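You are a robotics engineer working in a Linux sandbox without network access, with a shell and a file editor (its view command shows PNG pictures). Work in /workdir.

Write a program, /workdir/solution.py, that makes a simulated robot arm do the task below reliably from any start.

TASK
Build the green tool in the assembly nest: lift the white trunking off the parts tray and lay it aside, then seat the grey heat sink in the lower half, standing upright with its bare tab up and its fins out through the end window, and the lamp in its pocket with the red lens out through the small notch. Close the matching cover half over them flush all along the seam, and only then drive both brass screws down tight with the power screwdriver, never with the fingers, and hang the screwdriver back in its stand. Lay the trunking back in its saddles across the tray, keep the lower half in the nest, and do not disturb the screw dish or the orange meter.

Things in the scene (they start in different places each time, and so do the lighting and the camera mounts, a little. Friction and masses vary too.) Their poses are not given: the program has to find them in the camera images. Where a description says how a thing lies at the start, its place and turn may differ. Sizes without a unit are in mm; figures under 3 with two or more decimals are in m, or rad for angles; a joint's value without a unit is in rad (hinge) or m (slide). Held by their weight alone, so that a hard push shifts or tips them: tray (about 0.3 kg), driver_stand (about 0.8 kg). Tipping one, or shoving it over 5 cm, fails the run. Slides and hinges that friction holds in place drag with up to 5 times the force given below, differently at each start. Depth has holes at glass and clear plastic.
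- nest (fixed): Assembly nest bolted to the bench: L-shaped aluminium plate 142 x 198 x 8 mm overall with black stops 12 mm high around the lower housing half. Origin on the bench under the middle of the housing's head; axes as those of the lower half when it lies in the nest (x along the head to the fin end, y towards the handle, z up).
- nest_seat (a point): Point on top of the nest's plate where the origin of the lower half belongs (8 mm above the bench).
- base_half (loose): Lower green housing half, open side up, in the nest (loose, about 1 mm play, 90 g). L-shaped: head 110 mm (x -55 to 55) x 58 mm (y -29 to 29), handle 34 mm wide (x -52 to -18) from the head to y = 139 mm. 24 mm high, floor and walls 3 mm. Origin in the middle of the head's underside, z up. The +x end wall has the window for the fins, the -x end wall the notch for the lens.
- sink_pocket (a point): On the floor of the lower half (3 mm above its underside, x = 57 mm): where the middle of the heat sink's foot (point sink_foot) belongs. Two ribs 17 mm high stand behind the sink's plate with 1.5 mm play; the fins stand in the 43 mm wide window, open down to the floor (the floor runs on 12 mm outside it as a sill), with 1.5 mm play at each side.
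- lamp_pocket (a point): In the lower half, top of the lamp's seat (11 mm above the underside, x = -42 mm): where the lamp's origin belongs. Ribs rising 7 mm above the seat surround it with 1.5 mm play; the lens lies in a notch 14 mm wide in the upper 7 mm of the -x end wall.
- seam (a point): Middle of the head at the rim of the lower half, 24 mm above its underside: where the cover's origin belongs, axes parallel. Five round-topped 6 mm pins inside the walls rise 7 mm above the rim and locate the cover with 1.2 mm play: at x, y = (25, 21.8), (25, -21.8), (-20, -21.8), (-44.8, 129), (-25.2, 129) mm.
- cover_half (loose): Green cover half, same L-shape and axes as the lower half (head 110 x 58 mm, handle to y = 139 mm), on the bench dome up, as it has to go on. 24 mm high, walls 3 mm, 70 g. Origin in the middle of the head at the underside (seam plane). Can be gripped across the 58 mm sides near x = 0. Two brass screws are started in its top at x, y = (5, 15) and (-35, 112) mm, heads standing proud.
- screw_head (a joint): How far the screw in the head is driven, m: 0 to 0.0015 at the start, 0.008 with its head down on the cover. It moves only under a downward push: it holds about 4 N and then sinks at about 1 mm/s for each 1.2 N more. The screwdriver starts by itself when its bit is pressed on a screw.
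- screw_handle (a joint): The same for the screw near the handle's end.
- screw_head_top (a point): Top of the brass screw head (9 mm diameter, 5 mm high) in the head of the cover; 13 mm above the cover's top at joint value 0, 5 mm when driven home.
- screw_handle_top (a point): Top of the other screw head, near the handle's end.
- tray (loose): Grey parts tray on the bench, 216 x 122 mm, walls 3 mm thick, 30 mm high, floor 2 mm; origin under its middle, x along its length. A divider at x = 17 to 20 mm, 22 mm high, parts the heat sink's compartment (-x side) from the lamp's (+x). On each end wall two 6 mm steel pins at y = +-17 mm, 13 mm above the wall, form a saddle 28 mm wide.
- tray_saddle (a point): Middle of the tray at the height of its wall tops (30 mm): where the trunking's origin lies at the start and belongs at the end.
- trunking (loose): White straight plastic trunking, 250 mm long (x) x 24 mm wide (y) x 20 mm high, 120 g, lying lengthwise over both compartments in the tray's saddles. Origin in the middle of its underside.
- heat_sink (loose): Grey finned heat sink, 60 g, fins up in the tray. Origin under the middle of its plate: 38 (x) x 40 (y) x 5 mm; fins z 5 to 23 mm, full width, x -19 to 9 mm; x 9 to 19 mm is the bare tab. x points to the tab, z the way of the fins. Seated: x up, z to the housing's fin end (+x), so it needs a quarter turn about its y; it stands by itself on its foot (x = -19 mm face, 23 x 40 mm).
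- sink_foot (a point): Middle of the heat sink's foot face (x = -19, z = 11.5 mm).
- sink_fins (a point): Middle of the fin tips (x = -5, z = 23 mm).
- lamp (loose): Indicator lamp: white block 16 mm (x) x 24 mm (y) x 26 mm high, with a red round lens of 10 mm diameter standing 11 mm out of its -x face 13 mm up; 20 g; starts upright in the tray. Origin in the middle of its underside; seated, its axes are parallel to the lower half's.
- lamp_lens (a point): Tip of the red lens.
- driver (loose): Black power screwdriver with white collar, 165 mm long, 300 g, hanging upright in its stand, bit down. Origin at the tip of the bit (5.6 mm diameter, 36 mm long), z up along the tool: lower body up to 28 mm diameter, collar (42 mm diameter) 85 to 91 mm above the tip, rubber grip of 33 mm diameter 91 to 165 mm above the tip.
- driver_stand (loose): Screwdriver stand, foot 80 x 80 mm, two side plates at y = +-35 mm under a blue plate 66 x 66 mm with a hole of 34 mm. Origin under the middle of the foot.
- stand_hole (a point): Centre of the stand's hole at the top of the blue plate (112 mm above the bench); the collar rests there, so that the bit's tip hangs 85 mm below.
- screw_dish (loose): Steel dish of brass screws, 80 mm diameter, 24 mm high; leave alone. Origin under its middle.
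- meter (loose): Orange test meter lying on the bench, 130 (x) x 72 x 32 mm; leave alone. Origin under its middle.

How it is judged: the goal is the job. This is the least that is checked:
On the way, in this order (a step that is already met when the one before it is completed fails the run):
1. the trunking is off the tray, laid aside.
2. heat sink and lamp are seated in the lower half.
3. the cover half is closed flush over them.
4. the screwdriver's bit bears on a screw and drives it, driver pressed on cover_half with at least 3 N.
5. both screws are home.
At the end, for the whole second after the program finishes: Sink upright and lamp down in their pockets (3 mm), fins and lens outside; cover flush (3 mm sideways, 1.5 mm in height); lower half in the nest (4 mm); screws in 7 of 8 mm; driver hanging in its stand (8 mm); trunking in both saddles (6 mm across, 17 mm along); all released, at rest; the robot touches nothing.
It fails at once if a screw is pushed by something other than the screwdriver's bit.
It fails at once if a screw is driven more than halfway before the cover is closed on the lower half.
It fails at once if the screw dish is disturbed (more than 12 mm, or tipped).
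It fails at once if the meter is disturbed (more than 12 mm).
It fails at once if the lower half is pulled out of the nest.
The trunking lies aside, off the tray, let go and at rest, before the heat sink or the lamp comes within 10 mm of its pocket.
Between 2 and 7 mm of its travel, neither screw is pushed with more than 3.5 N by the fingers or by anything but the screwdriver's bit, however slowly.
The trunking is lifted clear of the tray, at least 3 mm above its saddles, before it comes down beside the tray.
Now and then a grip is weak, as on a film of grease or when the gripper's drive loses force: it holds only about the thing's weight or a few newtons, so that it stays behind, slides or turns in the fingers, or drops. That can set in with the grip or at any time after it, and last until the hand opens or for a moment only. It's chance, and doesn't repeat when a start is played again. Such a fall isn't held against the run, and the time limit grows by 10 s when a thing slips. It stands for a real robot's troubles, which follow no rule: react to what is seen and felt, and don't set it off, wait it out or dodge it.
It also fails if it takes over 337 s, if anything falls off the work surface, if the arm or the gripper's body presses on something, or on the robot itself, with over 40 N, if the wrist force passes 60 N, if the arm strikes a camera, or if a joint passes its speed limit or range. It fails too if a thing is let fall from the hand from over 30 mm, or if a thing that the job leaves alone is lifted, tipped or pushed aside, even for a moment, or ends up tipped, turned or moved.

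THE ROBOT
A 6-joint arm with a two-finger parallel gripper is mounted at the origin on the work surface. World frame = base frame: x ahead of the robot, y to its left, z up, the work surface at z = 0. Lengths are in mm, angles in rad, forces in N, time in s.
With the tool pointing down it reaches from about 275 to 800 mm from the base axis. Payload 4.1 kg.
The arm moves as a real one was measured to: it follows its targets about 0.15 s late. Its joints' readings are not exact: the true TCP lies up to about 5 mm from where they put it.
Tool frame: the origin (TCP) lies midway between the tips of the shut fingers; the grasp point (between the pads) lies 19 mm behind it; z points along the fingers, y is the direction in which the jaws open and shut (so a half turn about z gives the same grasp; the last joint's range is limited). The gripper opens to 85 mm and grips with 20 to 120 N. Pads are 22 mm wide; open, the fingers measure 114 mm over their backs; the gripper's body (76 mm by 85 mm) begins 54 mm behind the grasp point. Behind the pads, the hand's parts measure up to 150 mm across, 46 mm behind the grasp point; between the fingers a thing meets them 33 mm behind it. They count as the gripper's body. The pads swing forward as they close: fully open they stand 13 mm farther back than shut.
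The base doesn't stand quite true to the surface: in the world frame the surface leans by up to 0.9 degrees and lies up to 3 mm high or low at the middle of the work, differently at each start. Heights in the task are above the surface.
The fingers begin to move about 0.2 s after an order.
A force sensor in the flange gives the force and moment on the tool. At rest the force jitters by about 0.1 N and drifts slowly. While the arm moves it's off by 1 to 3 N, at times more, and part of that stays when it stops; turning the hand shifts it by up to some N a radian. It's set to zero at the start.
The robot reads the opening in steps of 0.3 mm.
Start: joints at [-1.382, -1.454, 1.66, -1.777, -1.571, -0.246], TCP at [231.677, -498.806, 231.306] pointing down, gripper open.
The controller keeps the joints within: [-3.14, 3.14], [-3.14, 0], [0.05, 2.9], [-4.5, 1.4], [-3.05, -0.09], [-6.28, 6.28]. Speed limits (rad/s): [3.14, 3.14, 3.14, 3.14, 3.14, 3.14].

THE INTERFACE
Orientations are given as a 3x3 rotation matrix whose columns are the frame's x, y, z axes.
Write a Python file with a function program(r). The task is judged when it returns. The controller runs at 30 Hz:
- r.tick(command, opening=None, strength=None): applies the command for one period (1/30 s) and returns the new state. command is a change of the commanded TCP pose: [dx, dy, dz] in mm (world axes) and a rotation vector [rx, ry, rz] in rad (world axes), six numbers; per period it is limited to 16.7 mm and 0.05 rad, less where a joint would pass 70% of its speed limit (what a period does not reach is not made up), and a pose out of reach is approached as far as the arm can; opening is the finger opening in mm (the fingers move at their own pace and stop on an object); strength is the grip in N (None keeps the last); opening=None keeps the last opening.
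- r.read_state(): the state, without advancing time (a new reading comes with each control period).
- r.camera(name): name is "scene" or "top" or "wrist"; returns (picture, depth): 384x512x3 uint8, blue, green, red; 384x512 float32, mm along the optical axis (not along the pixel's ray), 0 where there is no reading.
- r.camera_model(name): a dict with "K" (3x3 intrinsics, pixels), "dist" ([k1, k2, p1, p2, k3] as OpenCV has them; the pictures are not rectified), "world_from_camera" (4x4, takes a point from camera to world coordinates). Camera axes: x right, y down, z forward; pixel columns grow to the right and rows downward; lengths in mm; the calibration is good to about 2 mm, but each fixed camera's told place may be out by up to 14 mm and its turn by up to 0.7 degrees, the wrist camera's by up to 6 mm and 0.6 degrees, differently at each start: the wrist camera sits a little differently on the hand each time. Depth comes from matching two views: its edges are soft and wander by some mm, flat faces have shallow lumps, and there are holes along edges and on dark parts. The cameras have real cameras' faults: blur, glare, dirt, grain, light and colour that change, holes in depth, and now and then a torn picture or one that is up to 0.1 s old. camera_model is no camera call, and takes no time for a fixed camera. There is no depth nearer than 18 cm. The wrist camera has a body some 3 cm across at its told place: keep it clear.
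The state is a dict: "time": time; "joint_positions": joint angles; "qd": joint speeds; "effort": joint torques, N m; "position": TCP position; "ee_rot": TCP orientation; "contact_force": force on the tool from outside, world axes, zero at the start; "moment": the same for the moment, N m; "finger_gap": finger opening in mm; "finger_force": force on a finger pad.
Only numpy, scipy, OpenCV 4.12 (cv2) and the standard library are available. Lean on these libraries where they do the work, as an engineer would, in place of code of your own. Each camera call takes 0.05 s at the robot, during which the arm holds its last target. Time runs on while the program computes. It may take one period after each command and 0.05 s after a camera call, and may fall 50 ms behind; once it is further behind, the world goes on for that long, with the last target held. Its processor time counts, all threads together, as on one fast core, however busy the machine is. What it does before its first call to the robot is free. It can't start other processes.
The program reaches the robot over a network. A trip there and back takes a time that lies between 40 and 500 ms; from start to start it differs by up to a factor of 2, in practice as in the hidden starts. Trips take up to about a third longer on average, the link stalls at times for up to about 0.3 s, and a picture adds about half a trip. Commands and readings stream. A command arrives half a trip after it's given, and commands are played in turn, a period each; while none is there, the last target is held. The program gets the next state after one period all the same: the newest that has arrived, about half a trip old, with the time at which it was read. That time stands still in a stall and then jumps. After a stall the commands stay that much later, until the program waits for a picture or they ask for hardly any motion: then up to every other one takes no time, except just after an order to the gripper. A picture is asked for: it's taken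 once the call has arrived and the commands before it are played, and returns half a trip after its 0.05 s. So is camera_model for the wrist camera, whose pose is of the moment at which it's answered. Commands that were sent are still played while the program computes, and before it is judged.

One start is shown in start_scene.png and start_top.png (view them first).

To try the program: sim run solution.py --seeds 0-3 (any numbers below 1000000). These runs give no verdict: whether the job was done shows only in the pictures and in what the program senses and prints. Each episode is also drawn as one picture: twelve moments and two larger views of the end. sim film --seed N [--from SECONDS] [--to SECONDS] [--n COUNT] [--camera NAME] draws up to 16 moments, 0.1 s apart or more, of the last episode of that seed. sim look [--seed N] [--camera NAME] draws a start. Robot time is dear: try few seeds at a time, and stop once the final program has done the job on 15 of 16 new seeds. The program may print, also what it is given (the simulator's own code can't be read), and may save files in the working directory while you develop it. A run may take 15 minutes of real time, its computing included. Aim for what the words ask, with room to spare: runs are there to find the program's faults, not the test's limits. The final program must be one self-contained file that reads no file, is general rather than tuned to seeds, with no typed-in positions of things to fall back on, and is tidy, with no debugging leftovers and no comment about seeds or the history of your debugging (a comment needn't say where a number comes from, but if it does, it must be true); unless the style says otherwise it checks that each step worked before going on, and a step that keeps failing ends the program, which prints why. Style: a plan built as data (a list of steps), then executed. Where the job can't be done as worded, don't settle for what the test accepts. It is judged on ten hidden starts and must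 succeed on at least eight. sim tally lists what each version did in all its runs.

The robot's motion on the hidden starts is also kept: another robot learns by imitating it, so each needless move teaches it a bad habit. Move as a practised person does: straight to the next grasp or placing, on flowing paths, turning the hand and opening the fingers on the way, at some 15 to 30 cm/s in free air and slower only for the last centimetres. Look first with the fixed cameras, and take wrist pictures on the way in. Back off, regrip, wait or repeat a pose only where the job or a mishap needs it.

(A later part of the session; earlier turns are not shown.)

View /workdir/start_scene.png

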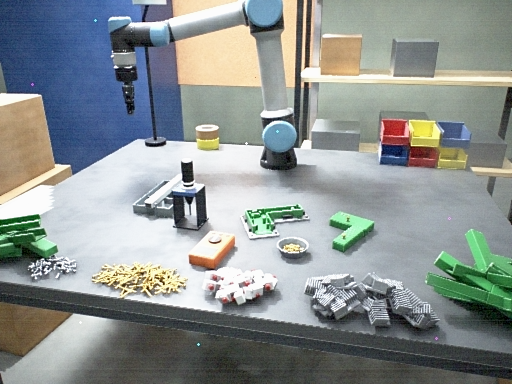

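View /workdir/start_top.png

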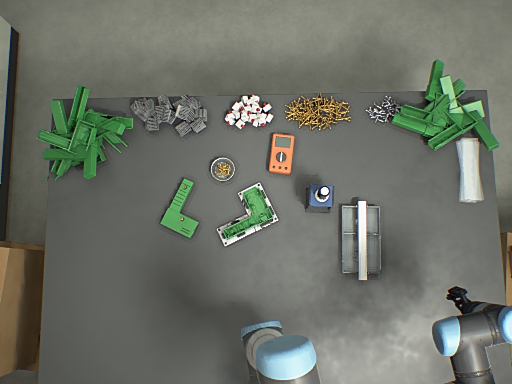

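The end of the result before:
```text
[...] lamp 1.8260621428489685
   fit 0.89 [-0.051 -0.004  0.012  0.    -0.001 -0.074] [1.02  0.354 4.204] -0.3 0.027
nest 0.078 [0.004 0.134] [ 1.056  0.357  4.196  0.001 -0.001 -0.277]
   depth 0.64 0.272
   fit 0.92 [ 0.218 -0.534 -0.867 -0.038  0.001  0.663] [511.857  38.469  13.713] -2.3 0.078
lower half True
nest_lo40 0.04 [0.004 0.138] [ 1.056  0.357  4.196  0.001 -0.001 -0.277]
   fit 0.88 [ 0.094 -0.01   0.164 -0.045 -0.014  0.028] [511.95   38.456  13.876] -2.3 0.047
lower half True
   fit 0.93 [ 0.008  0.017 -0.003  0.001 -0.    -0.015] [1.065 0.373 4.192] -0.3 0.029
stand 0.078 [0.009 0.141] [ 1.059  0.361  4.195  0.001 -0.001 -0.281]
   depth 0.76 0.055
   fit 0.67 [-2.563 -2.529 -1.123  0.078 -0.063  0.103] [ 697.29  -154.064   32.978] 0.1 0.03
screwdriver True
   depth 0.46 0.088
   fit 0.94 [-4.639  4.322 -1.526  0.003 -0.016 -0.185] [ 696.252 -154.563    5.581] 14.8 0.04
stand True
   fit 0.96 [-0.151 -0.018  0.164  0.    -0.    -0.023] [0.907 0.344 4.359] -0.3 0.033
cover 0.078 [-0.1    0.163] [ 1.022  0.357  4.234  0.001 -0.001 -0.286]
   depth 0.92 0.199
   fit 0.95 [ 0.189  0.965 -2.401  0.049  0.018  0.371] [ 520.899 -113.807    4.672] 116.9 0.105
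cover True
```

View /workdir/m.png

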